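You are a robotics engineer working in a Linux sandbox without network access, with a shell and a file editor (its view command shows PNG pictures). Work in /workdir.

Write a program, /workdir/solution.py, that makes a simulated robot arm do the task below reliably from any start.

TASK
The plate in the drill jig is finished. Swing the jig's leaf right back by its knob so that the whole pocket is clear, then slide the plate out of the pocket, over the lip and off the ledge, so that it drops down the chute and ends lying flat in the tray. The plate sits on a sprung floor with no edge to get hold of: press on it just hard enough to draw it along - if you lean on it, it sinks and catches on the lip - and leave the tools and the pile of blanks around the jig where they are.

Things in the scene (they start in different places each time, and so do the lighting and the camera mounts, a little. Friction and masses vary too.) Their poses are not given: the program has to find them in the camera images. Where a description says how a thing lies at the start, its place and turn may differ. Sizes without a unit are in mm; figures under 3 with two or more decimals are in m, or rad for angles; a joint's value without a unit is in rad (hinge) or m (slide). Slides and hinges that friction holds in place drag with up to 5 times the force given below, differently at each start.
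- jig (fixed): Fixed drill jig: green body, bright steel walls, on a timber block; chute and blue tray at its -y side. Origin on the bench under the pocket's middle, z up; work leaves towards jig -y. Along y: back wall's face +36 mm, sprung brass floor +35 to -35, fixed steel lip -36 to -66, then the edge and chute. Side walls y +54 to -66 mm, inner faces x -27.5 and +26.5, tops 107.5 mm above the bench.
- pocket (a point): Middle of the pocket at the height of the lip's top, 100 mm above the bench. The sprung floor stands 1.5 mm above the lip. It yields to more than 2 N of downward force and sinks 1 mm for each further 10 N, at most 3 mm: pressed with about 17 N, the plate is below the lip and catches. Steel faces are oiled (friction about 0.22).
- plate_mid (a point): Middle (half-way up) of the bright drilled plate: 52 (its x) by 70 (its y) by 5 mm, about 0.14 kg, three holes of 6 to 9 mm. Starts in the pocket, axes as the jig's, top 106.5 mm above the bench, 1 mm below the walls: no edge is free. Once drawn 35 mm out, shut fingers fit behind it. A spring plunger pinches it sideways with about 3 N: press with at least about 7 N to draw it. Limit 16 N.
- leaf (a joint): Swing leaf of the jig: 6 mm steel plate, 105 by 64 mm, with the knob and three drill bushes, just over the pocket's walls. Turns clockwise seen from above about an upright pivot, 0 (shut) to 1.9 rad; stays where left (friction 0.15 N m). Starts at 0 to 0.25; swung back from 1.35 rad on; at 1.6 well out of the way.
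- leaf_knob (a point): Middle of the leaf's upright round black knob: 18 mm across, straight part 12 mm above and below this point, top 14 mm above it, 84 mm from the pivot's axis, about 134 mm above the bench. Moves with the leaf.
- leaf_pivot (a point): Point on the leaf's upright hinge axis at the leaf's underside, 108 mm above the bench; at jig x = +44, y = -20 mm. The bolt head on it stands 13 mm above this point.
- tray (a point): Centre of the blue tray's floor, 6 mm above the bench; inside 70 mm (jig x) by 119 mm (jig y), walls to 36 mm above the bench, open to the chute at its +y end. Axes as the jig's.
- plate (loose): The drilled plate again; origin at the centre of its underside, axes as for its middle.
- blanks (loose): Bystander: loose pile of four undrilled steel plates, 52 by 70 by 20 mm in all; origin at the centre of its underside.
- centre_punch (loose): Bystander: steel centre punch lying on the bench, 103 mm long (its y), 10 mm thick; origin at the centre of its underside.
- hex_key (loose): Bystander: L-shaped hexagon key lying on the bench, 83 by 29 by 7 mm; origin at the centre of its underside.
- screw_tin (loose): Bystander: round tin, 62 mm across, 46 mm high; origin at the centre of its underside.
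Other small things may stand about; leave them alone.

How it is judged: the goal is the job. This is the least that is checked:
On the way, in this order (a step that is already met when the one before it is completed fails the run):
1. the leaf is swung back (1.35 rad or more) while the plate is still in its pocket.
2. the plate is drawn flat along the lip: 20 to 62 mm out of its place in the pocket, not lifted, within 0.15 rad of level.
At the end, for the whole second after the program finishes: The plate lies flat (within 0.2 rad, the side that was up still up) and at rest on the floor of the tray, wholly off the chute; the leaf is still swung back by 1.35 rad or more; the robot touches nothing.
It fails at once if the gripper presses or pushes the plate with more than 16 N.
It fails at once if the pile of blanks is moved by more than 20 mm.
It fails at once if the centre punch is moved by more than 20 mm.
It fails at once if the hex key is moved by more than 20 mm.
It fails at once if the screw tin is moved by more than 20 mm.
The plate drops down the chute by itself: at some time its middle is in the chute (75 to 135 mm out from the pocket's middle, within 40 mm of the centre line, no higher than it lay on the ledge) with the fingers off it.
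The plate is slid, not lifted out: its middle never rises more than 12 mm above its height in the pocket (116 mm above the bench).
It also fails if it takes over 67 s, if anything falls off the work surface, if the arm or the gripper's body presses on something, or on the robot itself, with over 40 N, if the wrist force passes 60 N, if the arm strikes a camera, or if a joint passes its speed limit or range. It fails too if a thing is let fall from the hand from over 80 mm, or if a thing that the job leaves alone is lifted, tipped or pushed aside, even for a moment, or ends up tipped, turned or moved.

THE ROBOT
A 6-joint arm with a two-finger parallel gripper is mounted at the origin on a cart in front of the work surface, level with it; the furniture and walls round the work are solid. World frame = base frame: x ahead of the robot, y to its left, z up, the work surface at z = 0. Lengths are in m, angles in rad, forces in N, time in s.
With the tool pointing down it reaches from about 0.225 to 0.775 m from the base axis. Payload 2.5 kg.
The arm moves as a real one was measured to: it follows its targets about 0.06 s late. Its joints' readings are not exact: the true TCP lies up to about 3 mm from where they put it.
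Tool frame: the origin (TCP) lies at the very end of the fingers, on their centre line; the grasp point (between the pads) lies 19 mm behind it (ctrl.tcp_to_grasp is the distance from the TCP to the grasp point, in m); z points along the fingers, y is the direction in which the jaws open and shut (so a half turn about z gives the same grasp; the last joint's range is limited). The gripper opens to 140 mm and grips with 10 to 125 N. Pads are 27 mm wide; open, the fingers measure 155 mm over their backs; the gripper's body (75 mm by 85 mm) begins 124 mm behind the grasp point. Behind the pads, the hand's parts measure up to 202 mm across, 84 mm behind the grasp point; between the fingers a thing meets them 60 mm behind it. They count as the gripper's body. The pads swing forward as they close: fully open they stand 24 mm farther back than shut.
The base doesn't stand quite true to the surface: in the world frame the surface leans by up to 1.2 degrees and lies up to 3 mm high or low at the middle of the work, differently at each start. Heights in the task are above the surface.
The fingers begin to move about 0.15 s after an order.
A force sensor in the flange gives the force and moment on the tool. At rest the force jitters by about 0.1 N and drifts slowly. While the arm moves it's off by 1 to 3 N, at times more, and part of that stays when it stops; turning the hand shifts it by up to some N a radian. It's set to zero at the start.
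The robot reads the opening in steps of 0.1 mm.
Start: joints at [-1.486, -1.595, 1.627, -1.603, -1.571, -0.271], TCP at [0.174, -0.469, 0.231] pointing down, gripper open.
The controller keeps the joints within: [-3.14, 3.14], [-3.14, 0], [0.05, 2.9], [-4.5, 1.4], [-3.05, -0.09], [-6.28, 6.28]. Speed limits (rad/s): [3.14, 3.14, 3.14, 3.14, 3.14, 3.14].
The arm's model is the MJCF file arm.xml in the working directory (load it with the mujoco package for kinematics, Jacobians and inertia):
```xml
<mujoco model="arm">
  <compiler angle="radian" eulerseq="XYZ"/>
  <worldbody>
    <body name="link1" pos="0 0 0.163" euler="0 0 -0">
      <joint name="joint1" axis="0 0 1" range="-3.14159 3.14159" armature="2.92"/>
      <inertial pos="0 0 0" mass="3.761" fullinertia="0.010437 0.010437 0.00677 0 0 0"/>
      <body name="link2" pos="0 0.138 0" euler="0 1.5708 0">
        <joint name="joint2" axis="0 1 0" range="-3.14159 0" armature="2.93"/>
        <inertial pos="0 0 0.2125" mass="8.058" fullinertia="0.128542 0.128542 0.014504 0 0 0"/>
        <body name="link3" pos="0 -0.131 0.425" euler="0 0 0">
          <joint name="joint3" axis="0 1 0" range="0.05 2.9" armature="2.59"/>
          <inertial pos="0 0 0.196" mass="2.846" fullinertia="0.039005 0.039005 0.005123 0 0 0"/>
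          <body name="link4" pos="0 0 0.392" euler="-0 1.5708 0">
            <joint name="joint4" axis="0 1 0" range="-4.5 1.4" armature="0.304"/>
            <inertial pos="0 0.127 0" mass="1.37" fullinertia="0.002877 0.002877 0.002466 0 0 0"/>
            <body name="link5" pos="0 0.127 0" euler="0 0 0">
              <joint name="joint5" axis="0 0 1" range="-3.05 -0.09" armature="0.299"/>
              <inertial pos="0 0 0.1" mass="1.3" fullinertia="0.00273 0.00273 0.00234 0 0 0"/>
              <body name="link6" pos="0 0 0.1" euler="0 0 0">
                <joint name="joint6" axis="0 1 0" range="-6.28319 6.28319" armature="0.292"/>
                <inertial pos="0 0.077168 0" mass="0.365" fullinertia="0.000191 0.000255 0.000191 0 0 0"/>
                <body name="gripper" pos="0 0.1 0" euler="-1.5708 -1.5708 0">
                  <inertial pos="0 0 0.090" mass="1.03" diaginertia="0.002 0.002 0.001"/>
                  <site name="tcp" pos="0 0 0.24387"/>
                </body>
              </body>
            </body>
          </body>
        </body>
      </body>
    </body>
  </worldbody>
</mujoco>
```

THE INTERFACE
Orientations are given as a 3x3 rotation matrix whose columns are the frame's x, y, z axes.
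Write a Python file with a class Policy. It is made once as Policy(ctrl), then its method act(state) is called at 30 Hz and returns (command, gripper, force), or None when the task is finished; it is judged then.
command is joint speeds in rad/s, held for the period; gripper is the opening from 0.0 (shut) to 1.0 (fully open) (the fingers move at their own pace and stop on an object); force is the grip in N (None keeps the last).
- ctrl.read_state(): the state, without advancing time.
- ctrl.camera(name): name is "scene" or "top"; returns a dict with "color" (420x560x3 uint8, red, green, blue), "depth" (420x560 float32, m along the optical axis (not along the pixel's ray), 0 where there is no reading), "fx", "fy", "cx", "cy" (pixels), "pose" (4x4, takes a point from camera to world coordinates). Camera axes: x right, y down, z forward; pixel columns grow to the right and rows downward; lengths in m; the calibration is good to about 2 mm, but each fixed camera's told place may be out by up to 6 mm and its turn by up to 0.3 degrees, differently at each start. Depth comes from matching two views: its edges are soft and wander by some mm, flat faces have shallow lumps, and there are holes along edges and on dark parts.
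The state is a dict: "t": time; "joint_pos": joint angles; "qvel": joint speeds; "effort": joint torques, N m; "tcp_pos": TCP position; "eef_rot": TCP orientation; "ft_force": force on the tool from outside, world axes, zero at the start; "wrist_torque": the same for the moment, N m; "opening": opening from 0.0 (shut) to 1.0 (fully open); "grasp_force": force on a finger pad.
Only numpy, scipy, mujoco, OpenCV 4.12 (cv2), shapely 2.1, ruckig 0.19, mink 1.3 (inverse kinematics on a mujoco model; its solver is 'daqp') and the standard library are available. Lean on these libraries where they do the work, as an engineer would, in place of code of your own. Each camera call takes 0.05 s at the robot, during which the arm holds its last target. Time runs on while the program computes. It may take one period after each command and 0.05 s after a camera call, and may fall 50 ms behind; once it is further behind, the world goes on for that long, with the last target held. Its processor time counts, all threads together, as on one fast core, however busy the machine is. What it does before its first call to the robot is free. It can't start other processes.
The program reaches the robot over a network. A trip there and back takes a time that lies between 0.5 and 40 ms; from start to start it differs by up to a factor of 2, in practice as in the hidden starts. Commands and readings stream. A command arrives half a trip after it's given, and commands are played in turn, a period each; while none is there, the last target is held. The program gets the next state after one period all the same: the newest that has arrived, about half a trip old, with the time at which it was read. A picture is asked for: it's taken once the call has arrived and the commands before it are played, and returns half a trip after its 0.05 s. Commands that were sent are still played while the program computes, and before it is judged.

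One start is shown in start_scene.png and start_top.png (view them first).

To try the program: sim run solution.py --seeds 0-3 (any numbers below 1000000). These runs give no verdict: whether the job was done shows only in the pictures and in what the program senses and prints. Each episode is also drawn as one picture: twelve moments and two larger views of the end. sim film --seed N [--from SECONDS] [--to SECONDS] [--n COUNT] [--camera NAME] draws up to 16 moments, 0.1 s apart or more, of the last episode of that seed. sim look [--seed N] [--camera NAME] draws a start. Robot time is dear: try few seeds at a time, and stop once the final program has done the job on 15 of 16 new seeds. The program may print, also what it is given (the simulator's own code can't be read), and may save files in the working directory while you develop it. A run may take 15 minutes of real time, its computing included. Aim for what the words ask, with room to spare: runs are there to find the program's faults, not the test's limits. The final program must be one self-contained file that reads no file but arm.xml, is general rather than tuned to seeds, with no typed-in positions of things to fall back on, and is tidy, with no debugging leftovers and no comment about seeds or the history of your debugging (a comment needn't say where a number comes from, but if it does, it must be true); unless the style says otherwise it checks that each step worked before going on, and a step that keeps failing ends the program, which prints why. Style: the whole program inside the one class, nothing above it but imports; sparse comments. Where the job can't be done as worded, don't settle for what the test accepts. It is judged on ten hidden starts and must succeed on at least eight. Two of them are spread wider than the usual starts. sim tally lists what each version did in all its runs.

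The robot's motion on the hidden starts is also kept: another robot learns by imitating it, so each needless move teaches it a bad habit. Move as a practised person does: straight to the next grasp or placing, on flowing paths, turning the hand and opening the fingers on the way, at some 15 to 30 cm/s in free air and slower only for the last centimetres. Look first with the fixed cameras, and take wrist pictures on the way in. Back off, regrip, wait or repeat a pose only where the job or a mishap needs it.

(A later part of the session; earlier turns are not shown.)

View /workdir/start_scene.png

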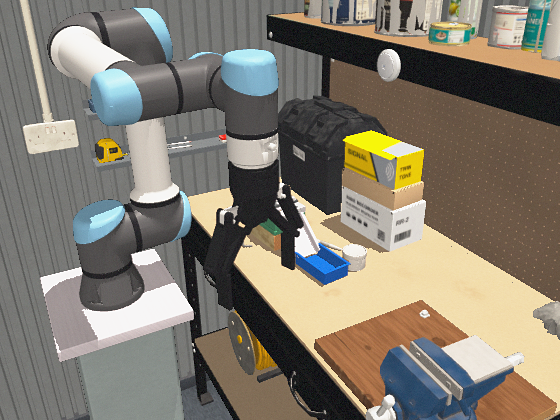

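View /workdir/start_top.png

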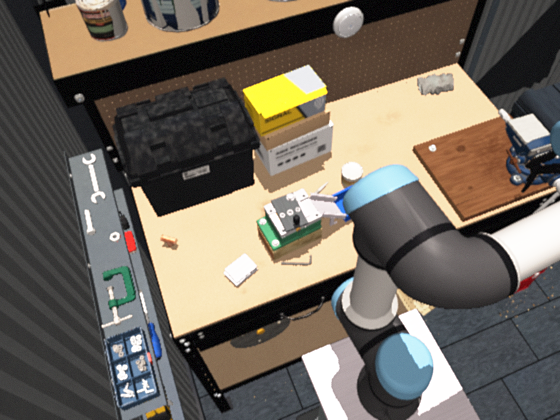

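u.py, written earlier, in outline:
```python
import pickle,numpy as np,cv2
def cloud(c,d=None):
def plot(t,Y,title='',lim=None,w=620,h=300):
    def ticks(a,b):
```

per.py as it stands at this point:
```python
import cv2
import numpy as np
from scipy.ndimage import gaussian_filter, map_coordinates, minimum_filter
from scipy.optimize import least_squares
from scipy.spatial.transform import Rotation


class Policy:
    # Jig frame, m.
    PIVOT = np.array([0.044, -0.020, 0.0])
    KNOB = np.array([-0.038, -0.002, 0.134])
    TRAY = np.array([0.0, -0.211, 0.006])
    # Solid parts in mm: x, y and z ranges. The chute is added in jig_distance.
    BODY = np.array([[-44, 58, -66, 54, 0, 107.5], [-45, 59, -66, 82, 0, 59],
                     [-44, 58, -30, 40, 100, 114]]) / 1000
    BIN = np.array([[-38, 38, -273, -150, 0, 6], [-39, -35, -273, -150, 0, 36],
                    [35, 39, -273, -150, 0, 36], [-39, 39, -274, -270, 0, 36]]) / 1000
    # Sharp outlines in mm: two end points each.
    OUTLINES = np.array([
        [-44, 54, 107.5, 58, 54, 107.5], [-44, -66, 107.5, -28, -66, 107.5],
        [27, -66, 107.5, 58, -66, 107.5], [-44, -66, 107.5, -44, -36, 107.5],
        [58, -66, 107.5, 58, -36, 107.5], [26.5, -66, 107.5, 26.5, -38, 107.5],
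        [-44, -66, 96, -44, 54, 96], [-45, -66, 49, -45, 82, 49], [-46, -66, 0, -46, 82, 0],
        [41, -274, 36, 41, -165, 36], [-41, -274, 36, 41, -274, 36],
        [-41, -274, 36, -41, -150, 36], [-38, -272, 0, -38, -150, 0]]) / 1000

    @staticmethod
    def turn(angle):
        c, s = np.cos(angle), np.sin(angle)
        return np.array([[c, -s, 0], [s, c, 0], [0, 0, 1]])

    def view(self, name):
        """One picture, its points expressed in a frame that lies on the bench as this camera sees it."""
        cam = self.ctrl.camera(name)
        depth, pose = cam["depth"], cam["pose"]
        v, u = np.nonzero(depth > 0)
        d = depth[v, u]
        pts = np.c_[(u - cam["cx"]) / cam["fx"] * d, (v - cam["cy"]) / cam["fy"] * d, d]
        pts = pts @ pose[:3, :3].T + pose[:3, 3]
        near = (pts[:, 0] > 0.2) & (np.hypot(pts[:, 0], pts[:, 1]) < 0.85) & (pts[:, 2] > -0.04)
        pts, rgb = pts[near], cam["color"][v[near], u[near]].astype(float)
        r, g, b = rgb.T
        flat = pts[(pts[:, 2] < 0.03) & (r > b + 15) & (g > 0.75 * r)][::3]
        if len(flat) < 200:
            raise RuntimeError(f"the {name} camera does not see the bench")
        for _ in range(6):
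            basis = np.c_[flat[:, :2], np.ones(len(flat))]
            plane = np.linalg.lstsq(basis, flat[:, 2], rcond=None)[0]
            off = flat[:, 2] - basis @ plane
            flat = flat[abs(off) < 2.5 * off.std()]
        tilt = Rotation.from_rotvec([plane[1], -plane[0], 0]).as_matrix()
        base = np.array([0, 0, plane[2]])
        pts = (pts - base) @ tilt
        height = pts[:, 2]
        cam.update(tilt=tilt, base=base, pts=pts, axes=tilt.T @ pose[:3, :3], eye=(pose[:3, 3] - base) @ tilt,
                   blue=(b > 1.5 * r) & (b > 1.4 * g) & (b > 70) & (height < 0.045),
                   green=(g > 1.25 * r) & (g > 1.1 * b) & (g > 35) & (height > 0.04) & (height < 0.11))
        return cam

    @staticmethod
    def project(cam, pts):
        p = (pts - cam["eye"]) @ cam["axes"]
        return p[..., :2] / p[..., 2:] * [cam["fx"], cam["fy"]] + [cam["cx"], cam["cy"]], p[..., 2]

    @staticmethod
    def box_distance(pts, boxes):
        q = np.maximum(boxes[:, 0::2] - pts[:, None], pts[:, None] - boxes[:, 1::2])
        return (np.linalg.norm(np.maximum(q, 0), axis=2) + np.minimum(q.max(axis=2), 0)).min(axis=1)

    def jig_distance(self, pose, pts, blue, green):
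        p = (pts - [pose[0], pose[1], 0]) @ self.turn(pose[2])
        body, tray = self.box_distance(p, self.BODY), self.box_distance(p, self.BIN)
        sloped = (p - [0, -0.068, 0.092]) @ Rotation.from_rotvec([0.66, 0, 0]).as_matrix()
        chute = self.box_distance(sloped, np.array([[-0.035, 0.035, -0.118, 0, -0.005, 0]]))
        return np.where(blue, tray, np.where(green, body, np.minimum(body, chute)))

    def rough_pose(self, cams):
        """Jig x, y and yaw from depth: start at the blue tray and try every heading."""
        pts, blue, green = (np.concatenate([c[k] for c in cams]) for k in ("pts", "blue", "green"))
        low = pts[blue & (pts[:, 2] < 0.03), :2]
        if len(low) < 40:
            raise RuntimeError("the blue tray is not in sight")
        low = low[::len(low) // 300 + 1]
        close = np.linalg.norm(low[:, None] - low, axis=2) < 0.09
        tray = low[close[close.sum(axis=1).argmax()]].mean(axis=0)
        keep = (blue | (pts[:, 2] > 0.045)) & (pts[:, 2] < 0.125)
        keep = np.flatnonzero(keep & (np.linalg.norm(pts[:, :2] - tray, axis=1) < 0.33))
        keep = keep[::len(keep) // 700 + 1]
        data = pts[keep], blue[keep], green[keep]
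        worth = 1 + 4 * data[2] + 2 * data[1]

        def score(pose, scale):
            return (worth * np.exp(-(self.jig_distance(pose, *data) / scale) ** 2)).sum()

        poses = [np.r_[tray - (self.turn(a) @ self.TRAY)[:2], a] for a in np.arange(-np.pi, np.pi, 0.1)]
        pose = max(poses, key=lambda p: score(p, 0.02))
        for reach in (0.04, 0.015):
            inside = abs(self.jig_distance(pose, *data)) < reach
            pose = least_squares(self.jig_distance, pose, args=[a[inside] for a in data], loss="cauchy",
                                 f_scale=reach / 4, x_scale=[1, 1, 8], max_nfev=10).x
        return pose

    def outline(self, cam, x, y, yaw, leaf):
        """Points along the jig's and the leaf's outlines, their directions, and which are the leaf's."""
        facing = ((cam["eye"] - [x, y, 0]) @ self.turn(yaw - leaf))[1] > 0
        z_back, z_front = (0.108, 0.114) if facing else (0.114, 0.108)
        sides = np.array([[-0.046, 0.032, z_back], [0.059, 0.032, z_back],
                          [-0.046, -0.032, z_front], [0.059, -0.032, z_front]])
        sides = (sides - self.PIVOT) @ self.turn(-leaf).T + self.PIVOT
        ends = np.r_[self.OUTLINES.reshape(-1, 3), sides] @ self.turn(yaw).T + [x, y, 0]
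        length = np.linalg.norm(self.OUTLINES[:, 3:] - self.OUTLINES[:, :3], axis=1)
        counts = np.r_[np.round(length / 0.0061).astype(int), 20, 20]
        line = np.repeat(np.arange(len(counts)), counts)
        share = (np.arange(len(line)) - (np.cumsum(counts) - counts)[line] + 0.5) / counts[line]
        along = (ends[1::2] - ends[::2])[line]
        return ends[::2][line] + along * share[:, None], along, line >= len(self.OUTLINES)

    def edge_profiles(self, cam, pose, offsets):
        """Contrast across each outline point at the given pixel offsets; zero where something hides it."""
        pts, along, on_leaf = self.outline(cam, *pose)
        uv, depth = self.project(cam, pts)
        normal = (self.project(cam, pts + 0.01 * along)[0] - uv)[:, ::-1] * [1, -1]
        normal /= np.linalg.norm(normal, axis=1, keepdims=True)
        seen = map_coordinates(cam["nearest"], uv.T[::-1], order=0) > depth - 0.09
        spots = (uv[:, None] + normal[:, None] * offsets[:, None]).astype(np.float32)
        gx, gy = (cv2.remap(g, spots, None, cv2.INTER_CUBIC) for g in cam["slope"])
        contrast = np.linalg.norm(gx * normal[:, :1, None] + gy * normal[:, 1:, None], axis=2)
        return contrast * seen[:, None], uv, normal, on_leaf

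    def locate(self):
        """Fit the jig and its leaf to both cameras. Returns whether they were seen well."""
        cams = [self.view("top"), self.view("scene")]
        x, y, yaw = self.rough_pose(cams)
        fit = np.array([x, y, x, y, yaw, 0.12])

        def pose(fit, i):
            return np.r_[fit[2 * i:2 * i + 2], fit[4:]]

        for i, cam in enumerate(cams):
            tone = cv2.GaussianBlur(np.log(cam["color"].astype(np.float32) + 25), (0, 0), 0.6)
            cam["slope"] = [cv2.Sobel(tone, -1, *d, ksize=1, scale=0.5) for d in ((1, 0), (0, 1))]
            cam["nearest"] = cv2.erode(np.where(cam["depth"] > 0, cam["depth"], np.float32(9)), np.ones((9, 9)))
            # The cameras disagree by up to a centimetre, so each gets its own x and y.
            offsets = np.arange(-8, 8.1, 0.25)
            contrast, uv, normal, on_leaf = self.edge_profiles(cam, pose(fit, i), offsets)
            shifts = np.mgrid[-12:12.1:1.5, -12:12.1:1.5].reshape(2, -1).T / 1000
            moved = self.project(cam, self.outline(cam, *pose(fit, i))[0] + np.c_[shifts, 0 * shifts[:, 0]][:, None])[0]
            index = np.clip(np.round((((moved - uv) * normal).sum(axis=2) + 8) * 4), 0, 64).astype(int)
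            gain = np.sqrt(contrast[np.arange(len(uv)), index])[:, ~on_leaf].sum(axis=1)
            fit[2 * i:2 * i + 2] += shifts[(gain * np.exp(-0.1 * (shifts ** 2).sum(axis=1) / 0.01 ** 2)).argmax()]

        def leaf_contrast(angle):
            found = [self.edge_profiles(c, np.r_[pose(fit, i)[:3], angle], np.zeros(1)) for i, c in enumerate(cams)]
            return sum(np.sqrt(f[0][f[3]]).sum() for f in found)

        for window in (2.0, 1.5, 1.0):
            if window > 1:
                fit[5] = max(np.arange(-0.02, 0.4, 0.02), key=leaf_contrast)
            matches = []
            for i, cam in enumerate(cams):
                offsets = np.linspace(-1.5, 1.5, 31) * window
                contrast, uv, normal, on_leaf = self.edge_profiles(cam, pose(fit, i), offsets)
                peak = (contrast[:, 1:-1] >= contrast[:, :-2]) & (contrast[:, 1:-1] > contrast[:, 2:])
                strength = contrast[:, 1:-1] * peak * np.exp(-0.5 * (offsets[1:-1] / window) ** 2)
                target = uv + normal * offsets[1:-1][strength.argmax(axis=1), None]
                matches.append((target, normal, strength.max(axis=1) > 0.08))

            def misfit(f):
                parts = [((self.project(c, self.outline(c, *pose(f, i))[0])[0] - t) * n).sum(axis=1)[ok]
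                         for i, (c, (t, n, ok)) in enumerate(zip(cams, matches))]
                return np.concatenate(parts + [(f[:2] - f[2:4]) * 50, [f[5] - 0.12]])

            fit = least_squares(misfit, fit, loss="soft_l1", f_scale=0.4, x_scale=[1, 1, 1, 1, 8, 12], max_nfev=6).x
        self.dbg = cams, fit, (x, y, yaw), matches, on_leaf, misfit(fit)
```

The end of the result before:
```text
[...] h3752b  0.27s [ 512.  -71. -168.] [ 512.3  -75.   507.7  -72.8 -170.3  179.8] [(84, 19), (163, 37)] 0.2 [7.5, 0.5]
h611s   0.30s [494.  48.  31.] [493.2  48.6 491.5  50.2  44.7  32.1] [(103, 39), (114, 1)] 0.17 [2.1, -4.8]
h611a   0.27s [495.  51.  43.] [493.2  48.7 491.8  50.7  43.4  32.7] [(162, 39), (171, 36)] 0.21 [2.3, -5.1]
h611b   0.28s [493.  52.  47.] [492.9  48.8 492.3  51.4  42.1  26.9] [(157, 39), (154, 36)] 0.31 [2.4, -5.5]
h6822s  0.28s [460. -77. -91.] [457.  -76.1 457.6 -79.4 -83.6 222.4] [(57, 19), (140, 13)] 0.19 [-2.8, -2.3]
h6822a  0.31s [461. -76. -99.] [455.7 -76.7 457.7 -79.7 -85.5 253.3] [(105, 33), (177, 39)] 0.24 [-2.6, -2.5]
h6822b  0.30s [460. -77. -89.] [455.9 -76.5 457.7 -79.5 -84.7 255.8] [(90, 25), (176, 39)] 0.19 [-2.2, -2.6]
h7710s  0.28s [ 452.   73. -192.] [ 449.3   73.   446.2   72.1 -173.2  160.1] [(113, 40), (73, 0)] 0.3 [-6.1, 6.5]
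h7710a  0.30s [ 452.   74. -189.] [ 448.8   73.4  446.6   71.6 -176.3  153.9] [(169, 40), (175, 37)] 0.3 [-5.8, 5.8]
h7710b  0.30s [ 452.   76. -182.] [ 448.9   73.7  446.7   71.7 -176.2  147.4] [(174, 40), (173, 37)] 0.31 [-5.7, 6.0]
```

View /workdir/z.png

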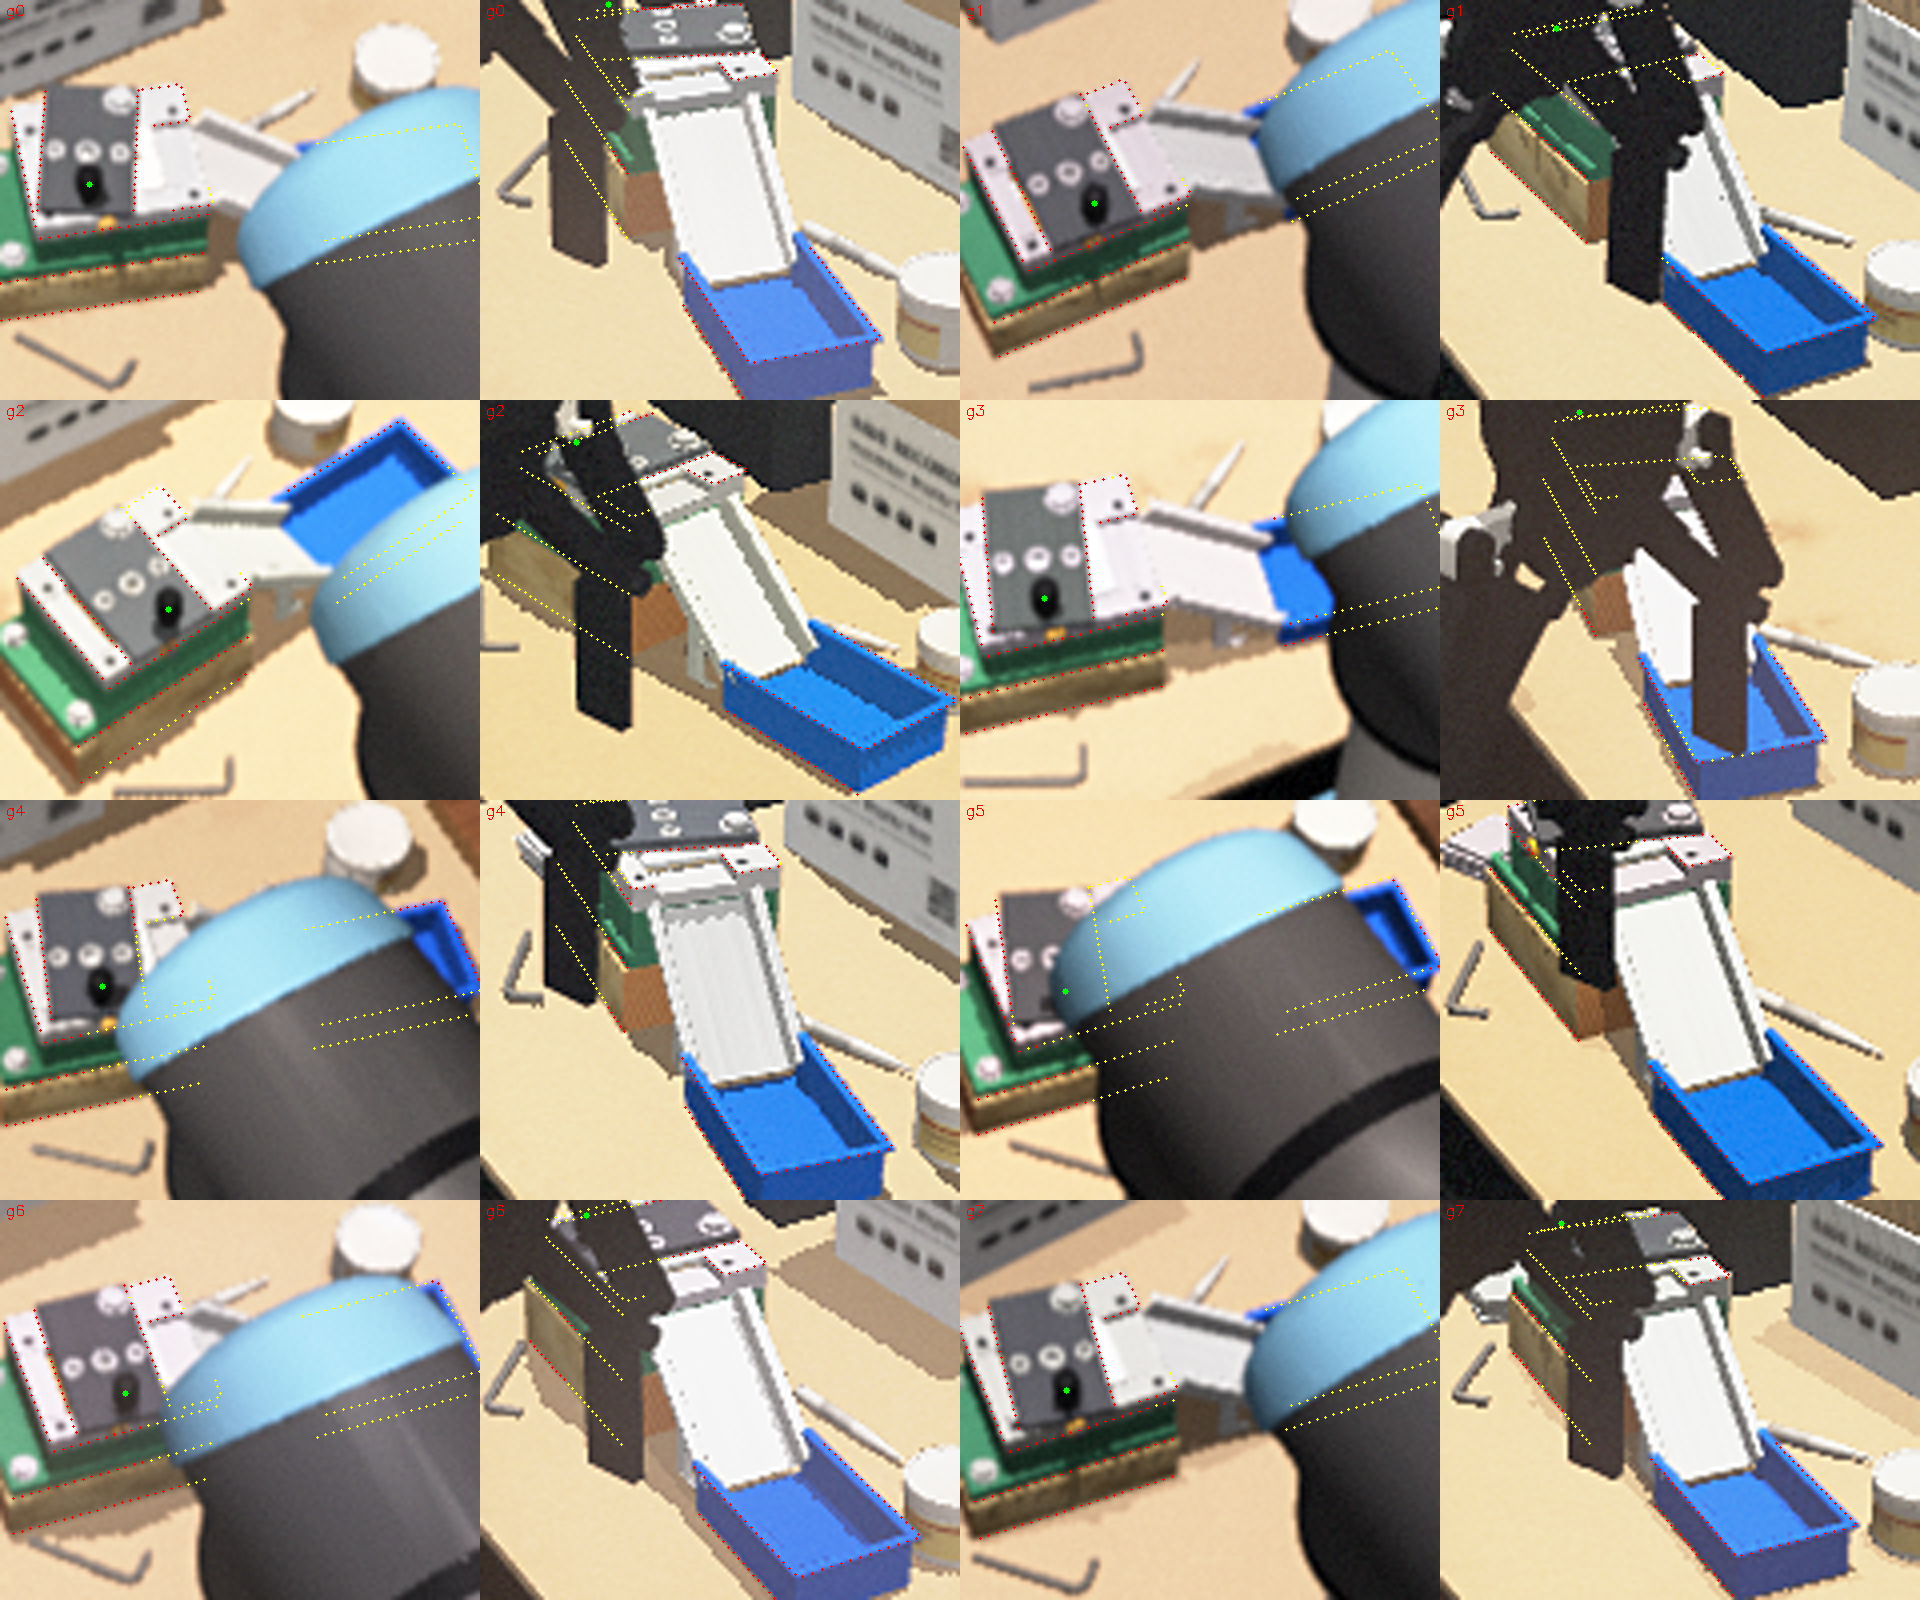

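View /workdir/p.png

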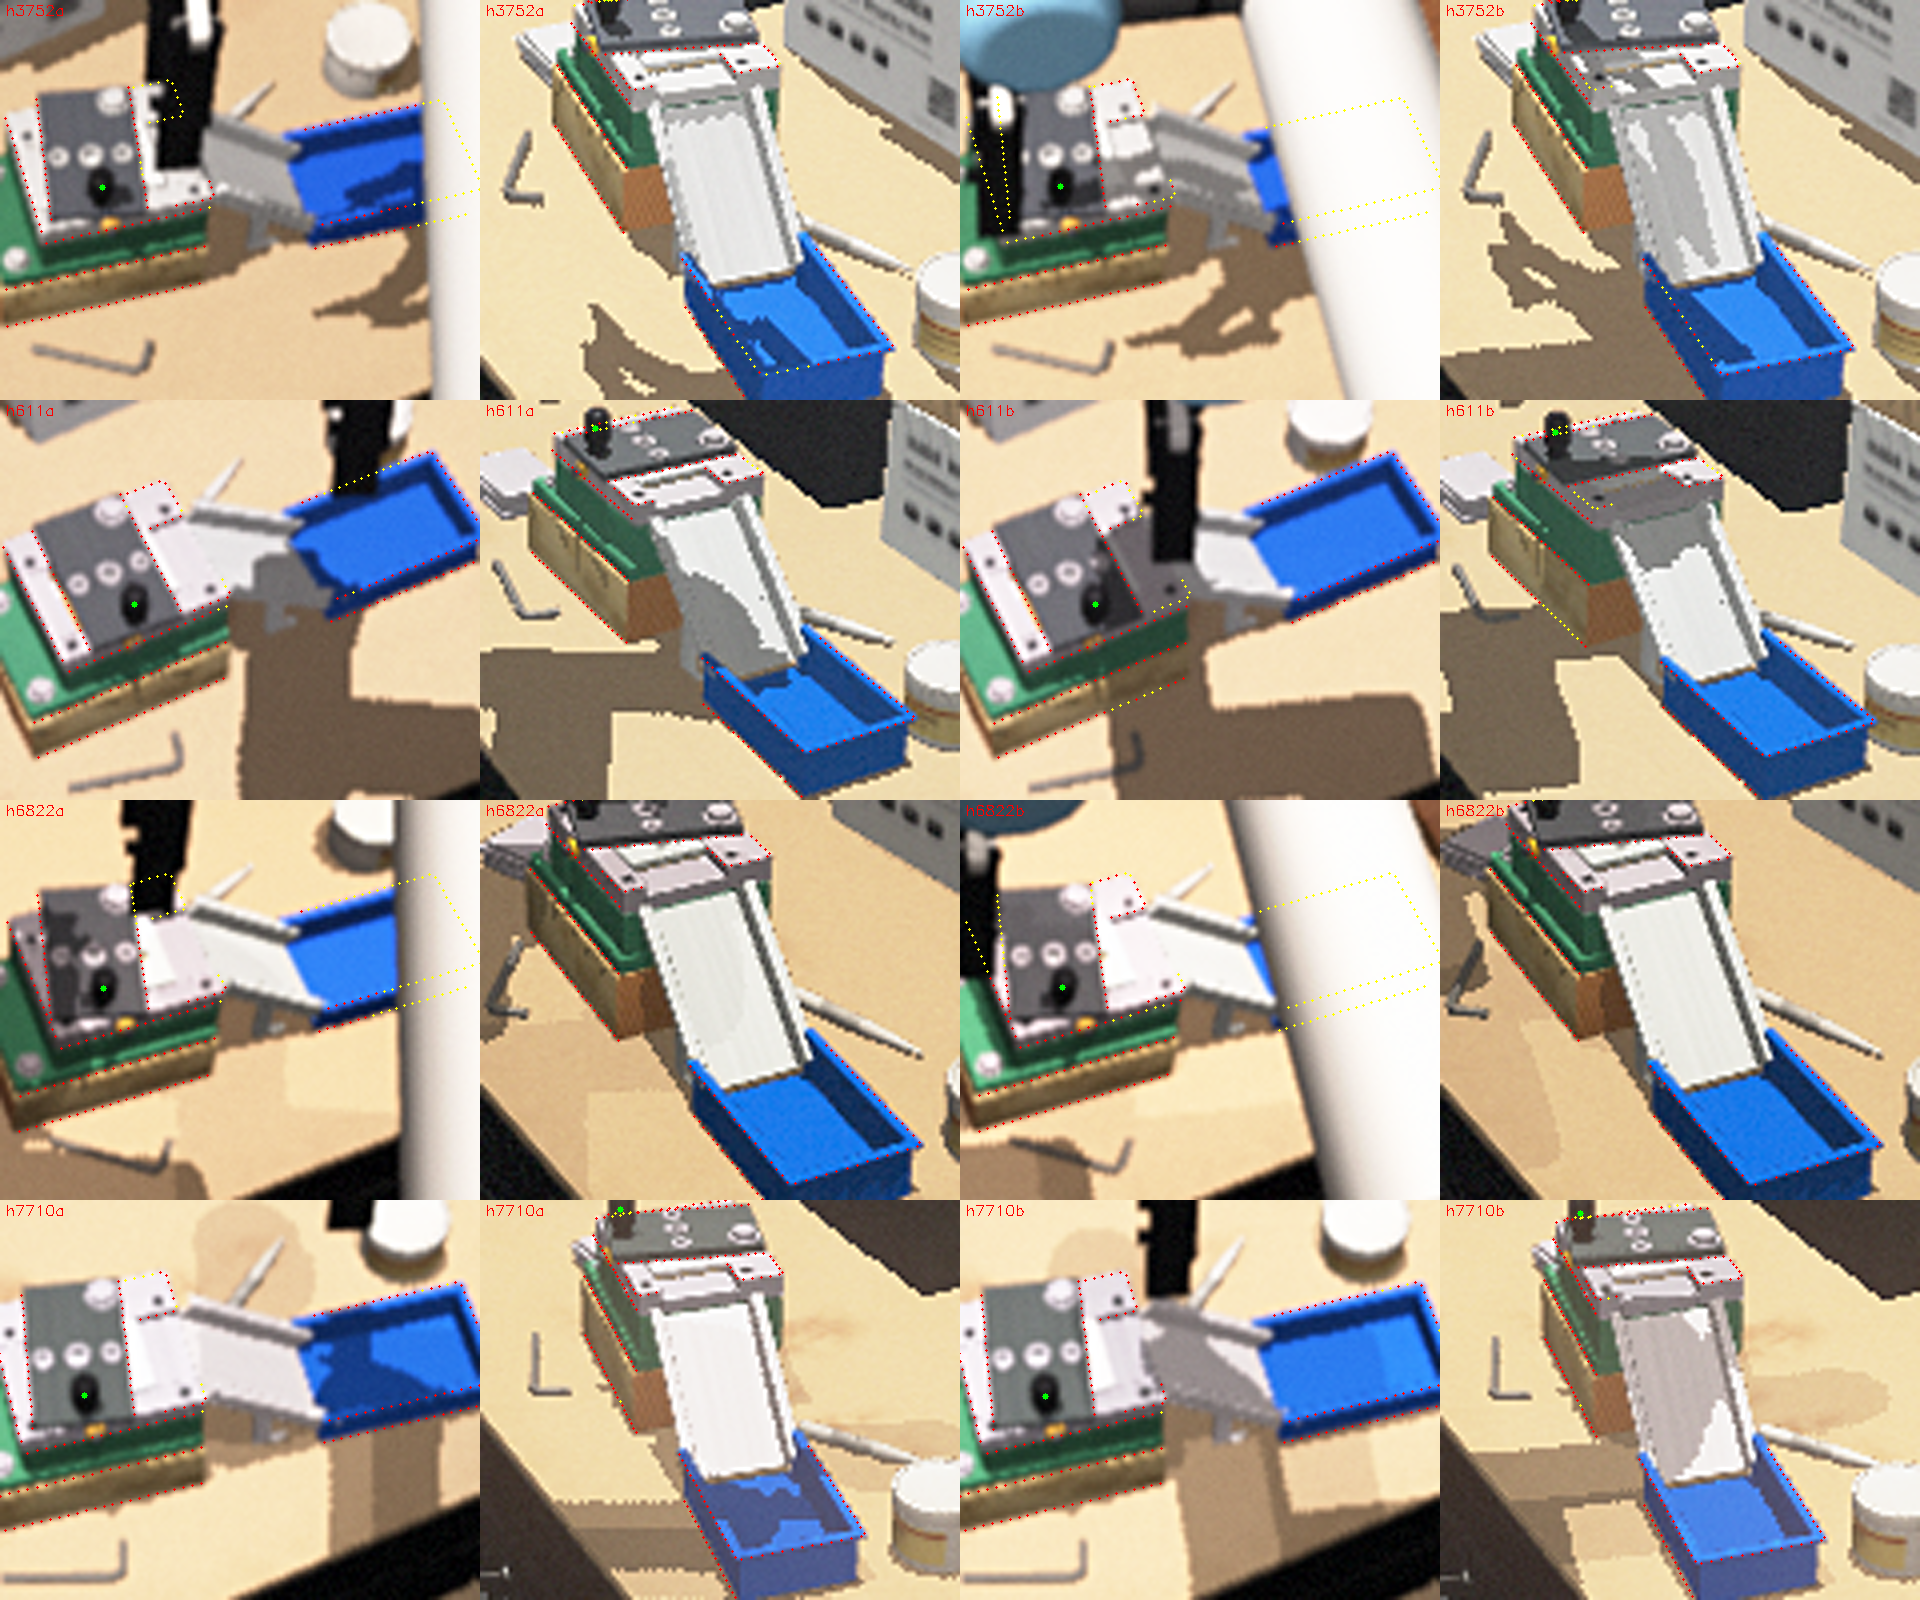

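```bash
cd /workdir; cat > mk0.py <<'E'
s=open('per.py').read()
s=s.replace('import cv2\nimport numpy as np\n','import cv2\nimport mujoco\nimport numpy as np\nimport ruckig\nfrom scipy.interpolate import BPoly\n').replace('import gaussian_filter, map_coordinates, minimum_filter','import map_coordinates')
s=s.replace('''    @staticmethod
    def turn(''','''    DT = 1 / 30

    def __init__(self, ctrl):
        self.model = mujoco.MjModel.from_xml_path("arm.xml")
        self.data = mujoco.MjData(self.model)
        self.ctrl = ctrl
        self.opening, self.grip = 1.0, 10.0
        self.script = self.job()

    def act(self, state):
        self.state = state
        try:
            next(self.script)
        except StopIteration:
            return None
        except RuntimeError as reason:
            print("Stopped:", reason)
            return None
        speeds = (self.solve_joints() - self.joints) / self.DT
        speeds /= max(1.0, abs(speeds).max() / 2.6)
        self.joints = self.joints + speeds * self.DT
        return speeds, self.opening, self.grip

    def job(self):
        self.joints = self.state["joint_pos"].copy()
        self.locate()
        jaw = self.axes.T @ self.state["eef_rot"][:, 1]
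        self.hand = np.r_[self.tip(), np.arctan2(jaw[1], jaw[0]), 0]
        yield from self.take_knob()
        yield from self.swing_leaf()
        yield from self.draw_plate()

    def knob_pose(self, leaf, lean):
        arm = self.turn(-leaf) @ (self.KNOB - self.PIVOT)
        return np.r_[(self.PIVOT + arm)[:2], 0.128, np.arctan2(arm[1], arm[0]), lean]

    def take_knob(self):
        self.lean = 0.17
        goal = self.knob_pose(self.leaf, self.lean)
        goal[:3] += self.turn(goal[3]) @ [0, -0.008 * self.lean, 0]
        self.hand[3] = goal[3] + (self.hand[3] - goal[3] + np.pi) % (2 * np.pi) - np.pi
        above = goal + [0, 0, 0.07, 0, 0]
        self.opening = 0.38
        self.mark("reach")
        yield from self.travel([above, above, goal], 0.3)
        yield from self.wait(0.1)
        self.tare()
        self.mark("close")
        self.opening, self.grip = 0.0, 10.0
        outward = self.turn(goal[3])[:, 0]
        for _ in range(36):
            self.hand[:3] += outward * 0.001 * (self.force() @ outward) * self.DT
            yield
        self.move_jig(self.hand[:3] - goal[:3])
        self.grip = 30.0
        yield from self.wait(0.3)

    def swing_leaf(self):
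        self.mark("swing")
        start, pivot = self.hand.copy(), self.PIVOT
        stretch, rays, stretches = 0.0, [], []
        for swept in self.profile(1.65 - self.leaf, 1.2, 3.0):
            outward = self.turn(self.hand[3])[:, 0]
            stretch += 0.001 * (self.force() @ outward) * self.DT
            angle = swept - stretch * np.tan(swept / 2) / 0.084
            self.hand[3] = start[3] - angle
            self.hand[:3] = pivot + self.turn(-angle) @ (start[:3] - pivot) + stretch * self.turn(self.hand[3])[:, 0]
            self.extra = stretch
            rays.append(outward[:2])
            stretches.append(stretch)
            yield
        shift = np.linalg.lstsq(np.array(rays), np.array(stretches), rcond=None)[0]
        self.move_jig(np.r_[shift, 0])
        yield from self.wait(0.3)
        self.mark("open")
        self.opening = 0.3
        yield from self.wait(0.35)

    def draw_plate(self):
        self.mark("over")
        goal = np.array([0, 0.02, 0.1065 + 0.007, np.pi / 2, 0])
        out = self.hand + np.r_[self.turn(self.hand[3]) @ [0, 0.03, 0.035], 0, 0]
        for _ in self.travel([out, goal + [0, 0, 0.04, 0, 0], goal], 0.2):
            if np.linalg.norm(self.hand[:2] - goal[:2]) < 0.045:
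                self.opening, self.grip = 0.0, 60.0
            yield
        yield from self.wait(0.2)
        self.tare()
        self.mark("touch")
        while self.force()[2] < 1.5:
            self.hand[2] -= 0.005 * self.DT
            if self.hand[2] < 0.096:
                raise RuntimeError("no plate")
            yield
        self.mark("press")
        for _ in range(30):
            self.hand[2] += 0.0003 * (self.force()[2] - 10) * self.DT
            yield
        self.mark("draw")
        y = self.hand[1]
        for drawn in self.profile(0.078, 0.03, 0.1):
            press = np.interp(drawn, [0.04, 0.055], [10, 7])
            self.hand[1] = y - drawn
            self.hand[2] += 0.0003 * (self.force()[2] - press) * self.DT
            self.hand[0] += 0.0003 * self.force()[0] * self.DT
            yield
        self.mark("lift")
        yield from self.travel([self.hand + [0, 0, 0.05, 0, 0]], 0.15)
        yield from self.wait(0.5)

    def mark(self, name):
        pass

    def tip(self):
        return (self.state["tcp_pos"] - self.origin) @ self.axes

    def tare(self):
        self.zero = self.state["ft_force"].copy()

    def force(self):
        return (self.state["ft_force"] - self.zero) @ self.axes

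    def move_jig(self, shift):
        print("shift", (shift * 1000).round(1))
        self.origin = self.origin + self.axes @ shift
        self.hand[:3] -= shift

    def wait(self, seconds):
        for _ in range(round(seconds / self.DT)):
            yield

    def profile(self, length, speed, accel, start_speed=0.0, end_speed=0.0):
        spec, path = ruckig.InputParameter(1), ruckig.Trajectory(1)
        spec.current_position, spec.current_velocity = [0.0], [start_speed]
        spec.target_position, spec.target_velocity = [length], [end_speed]
        spec.max_velocity, spec.max_acceleration, spec.max_jerk = [speed], [accel], [8 * accel]
        ruckig.Ruckig(1).calculate(spec, path)
        times = np.linspace(0, path.duration, int(path.duration / self.DT) + 2)[1:]
        return [path.at_time(t)[0][0] for t in times]

    def travel(self, controls, speed, end_speed=0.0):
        curve = BPoly(np.array([self.hand, *controls])[:, None], [0, 1])(np.linspace(0, 1, 300))
        steps = np.linalg.norm(np.diff(curve, axis=0) * [1, 1, 1, 0.05, 0.1], axis=1)
        run = np.r_[0, np.cumsum(steps)]
        for s in self.profile(run[-1], speed, 0.5, 0.0, end_speed):
            self.hand = np.array([np.interp(s, run, column) for column in curve.T])
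            yield

    def solve_joints(self):
        position = self.origin + self.axes @ self.hand[:3]
        down = np.array([[0, 1, 0], [1, 0, 0], [0, 0, -1]])
        lean = Rotation.from_rotvec([-self.hand[4], 0, 0]).as_matrix()
        rotation = self.axes @ self.turn(self.hand[3]) @ lean @ down
        data, jacobian = self.data, np.zeros((6, 6))
        data.qpos[:] = self.joints
        for _ in range(3):
            mujoco.mj_kinematics(self.model, data)
            mujoco.mj_comPos(self.model, data)
            mujoco.mj_jacSite(self.model, data, jacobian[:3], jacobian[3:], 0)
            twist = Rotation.from_matrix(rotation @ data.site_xmat[0].reshape(3, 3).T).as_rotvec()
            data.qpos += np.linalg.solve(jacobian, np.r_[position - data.site_xpos[0], twist])
        return data.qpos.copy()

    @staticmethod
    def turn(''',1)
s+='''        self.leaf = fit[5]
        self.origin = np.mean([c["base"] + c["tilt"] @ [*pose(fit, i)[:2], 0] for i, c in enumerate(cams)], axis=0)
        self.origin[2] *= 0.3
        self.axes = Rotation.from_matrix([c["tilt"] for c in cams]).mean().as_matrix() @ self.turn(fit[4])
'''
open('solution.py','w').write(s)
E
python mk0.py
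cat > wrap.txt <<'E'


_Base = Policy
class Policy(_Base):
    def __init__(s, ctrl):
        s.log=[]; s.pics=[]; s.marks=[]; s.extra=0
        cam=ctrl.camera
        class C:
            read_state=staticmethod(ctrl.read_state)
            @staticmethod
            def camera(n):
                c=cam(n); s.pics.append((n,len(s.log),dict(c))); return c
        super().__init__(C)
    def mark(s,n): s.marks.append((n,round(s.state['t'],2)))
    def act(s,st):
        r=super().act(st)
        if hasattr(s,'hand'): s.log.append(dict(st,hand=s.hand.copy(),origin=s.origin.copy(),axes=s.axes.copy(),extra=s.extra,cmd=s.opening,zero=getattr(s,'zero',np.zeros(3)).copy()))
        if r is None:
            import pickle
            n='%d_%d'%tuple(np.round(s.log[0]['origin'][:2]*1000)) if s.log else 'none'
            print('log',n,'yaw %.2f leaf %.2f'%(np.arctan2(s.axes[1,0],s.axes[0,0]),s.leaf),s.marks)
            pickle.dump(dict(log=s.log,pics=s.pics,marks=s.marks),open('logs/%s.pkl'%n,'wb'))
        return r
E
mkdir -p logs; cat solution.py wrap.txt > dev.py
python - <<'E'
from scipy.spatial.transform import Rotation as R
print(R.from_rotvec([-.17,0,0]).apply([0,0,-1]))
E
cat > lp.py <<'E'
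from u import *
import sys,glob,os
fs=sorted(glob.glob('logs/*.pkl'),key=os.path.getmtime)[-int(sys.argv[1]):]
rows=[]
for f in fs:
    D=pickle.load(open(f,'rb'));L=D['log'];G=lambda k:np.array([l[k] for l in L]);t=G('t');A=L[0]['axes']
    F=(G('ft_force')-G('zero'))@A;M=G('wrist_torque')@A;h=G('hand');tip=(G('tcp_pos')-G('origin'))@A
    c=np.flatnonzero(G('cmd')==0);i0=c[0]-8; i1=np.flatnonzero(np.diff(c)>1); i1=c[i1[0]+1] if len(i1) else len(t)-2
    r=np.c_[np.cos(h[:,3]),np.sin(h[:,3]),0*t];tt=np.c_[r[:,1],-r[:,0],0*t]
    a=np.s_[i0:i1];b=np.s_[i1:];M1=M-M[i0+7];Fm=np.c_[-M1[:,1],M1[:,0],0*t]/.24
    hw=np.einsum('nij,nj->ni',G('axes'),h[:,:3])+G('origin')
    rows.append(np.hstack([plot(t[a],np.c_[(F*r).sum(1),(F*tt).sum(1),F[:,2],(Fm*r).sum(1),G('extra')*1e3][a],f+' Fr Ft Fz FrM stretch',w=520),
     plot(t[a],np.c_[G('opening')*140,G('grasp_force'),((hw-hw[i0+7])@A@r[i0+7]*1e3).clip(-10,10)][a],'open grip dr',w=400),
     plot(t[b],F[b],'F',(-6,16),w=560),plot(t[b],np.c_[tip[:,2]*1e3,h[:,2]*1e3,104+tip[:,1]*50,104+tip[:,0]*1e3][b],'z, zcmd, y/20, x',(100,114),w=460)]))
cv2.imwrite('p.png',np.vstack(rows))
E
sim run dev.py --seeds 2-3; python lp.py 2
```

View /workdir/p.png

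```text
[ 0.         -0.16918235 -0.98558477]
seed 2: ran (17.2 s, 0.07 s of it while the program computed)
  peaks (forces smoothed over 0.04 s; joint_speed as a share of its limit): {'wrist_N': 13.07, 'joint_speed': 0.46}
  printed:
    shift [ 1.6 -0.6  0. ]
    shift [-0.7 -0.7  0. ]
    log 511_-73 yaw -0.18 leaf 0.15 [('reach', 0.0), ('close', 2.87), ('swing', 4.37), ('open', 6.47), ('over', 6.8), ('touch', 8.1), ('press', 10.57), ('draw', 11.57), ('lift', 14.6)]
seed 3: ran (17.27 s, 0.11 s of it while the program computed)
  peaks (forces smoothed over 0.04 s; joint_speed as a share of its limit): {'wrist_N': 12.0, 'joint_speed': 0.47}
  printed:
    shift [ 0.3 -0.1  0. ]
    shift [-0.   1.7  0. ]
    log 492_49 yaw 0.04 leaf 0.03 [('reach', 0.0), ('close', 3.14), ('swing', 4.64), ('open', 6.84), ('over', 7.17), ('touch', 8.47), ('press', 10.64), ('draw', 11.64), ('lift', 14.68)]
seed 2 drawn, picture: /workdir/pics/film_14_2.png
seed 3 drawn, picture: /workdir/pics/film_14_3.png
2 run
```

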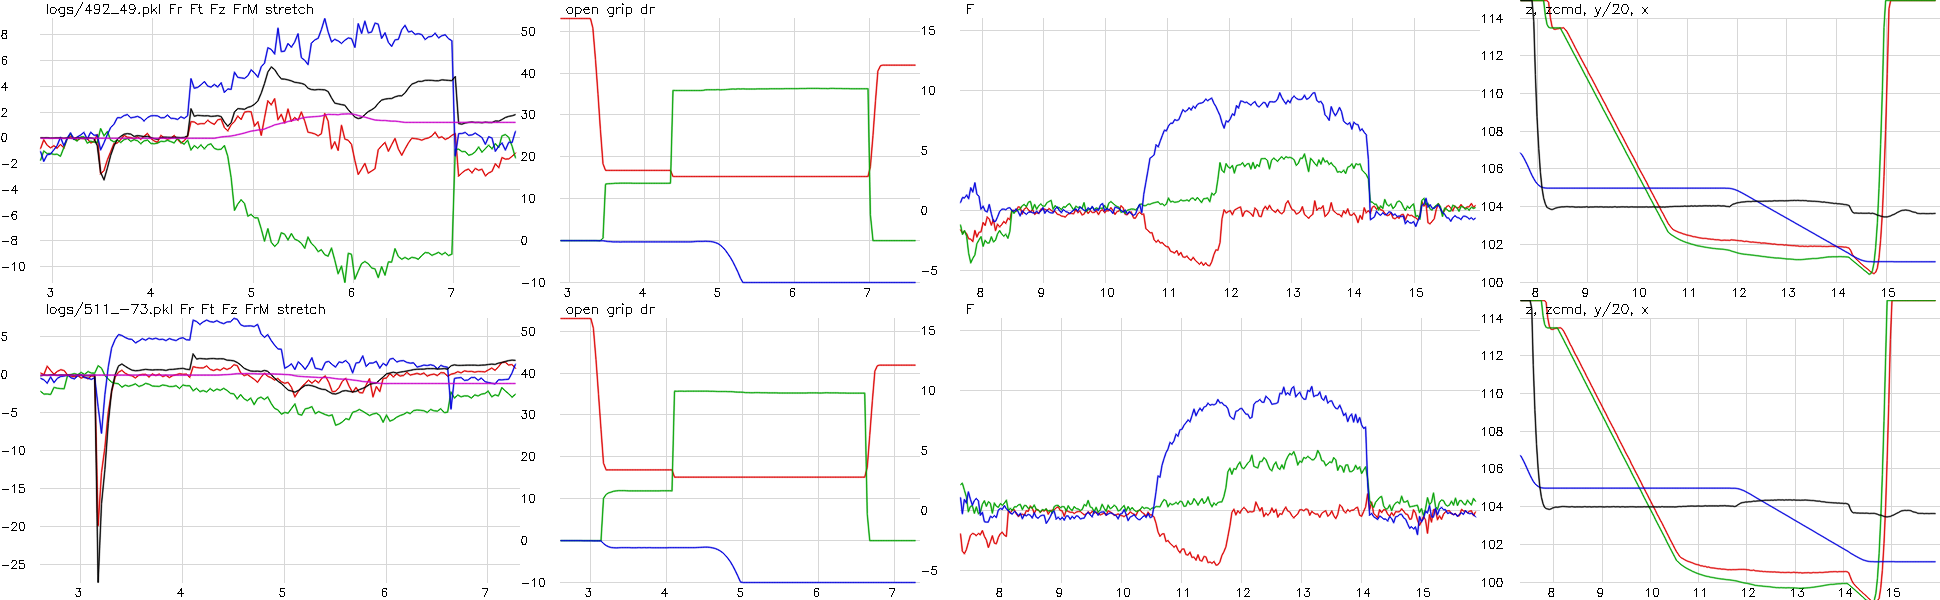

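View /workdir/pics/film_14_2.png

```bash
cd /workdir; sim film --seed 3 --from 13.6 --to 15.1 --n 16 --camera scene
```

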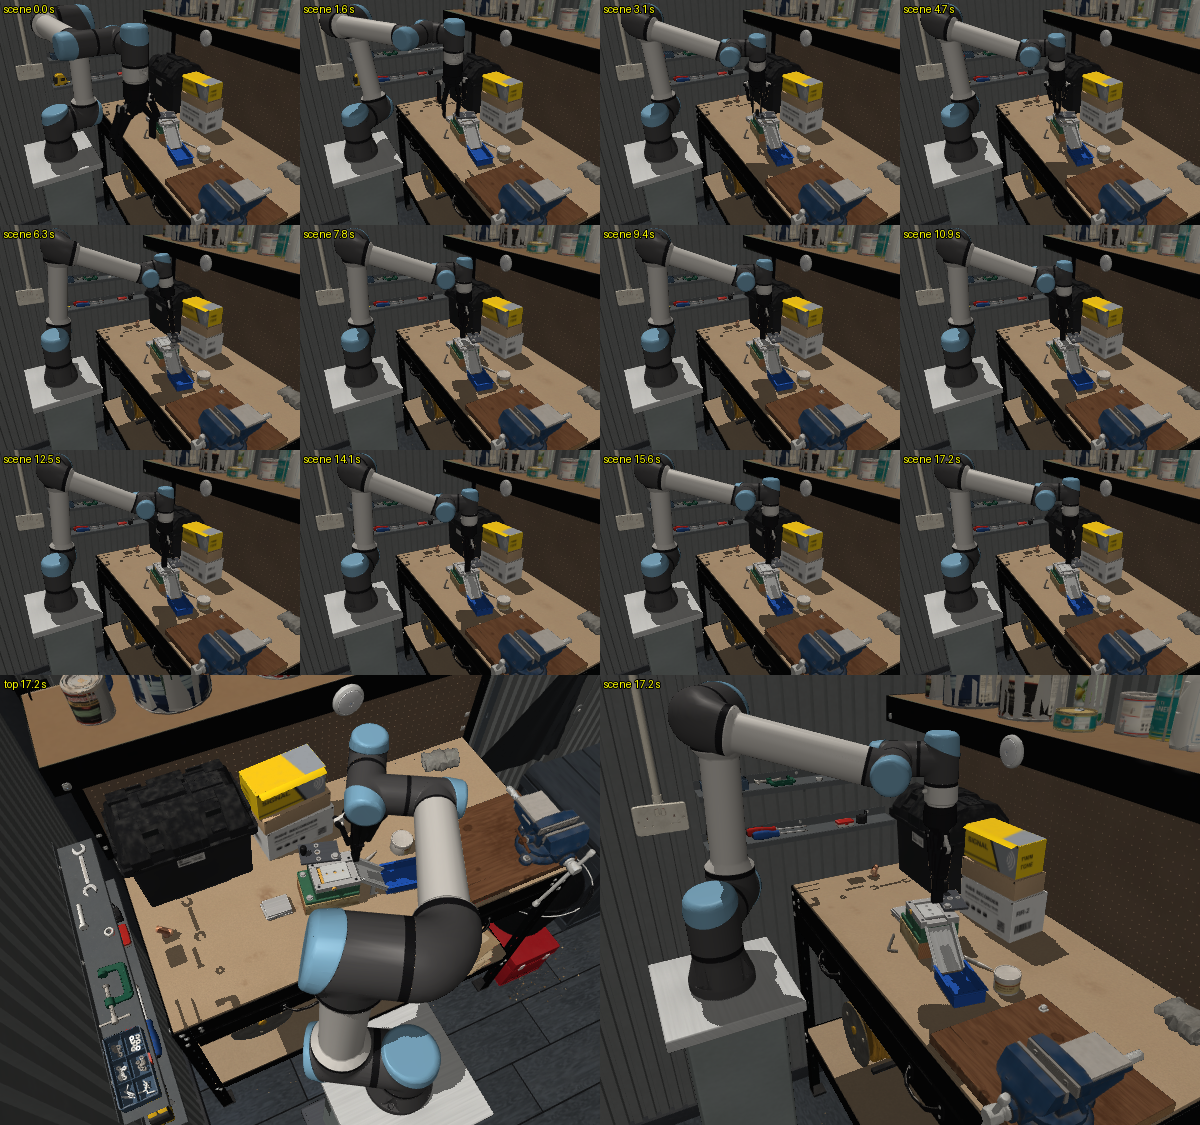

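```text
picture: /workdir/pics/part_0_3.png
```

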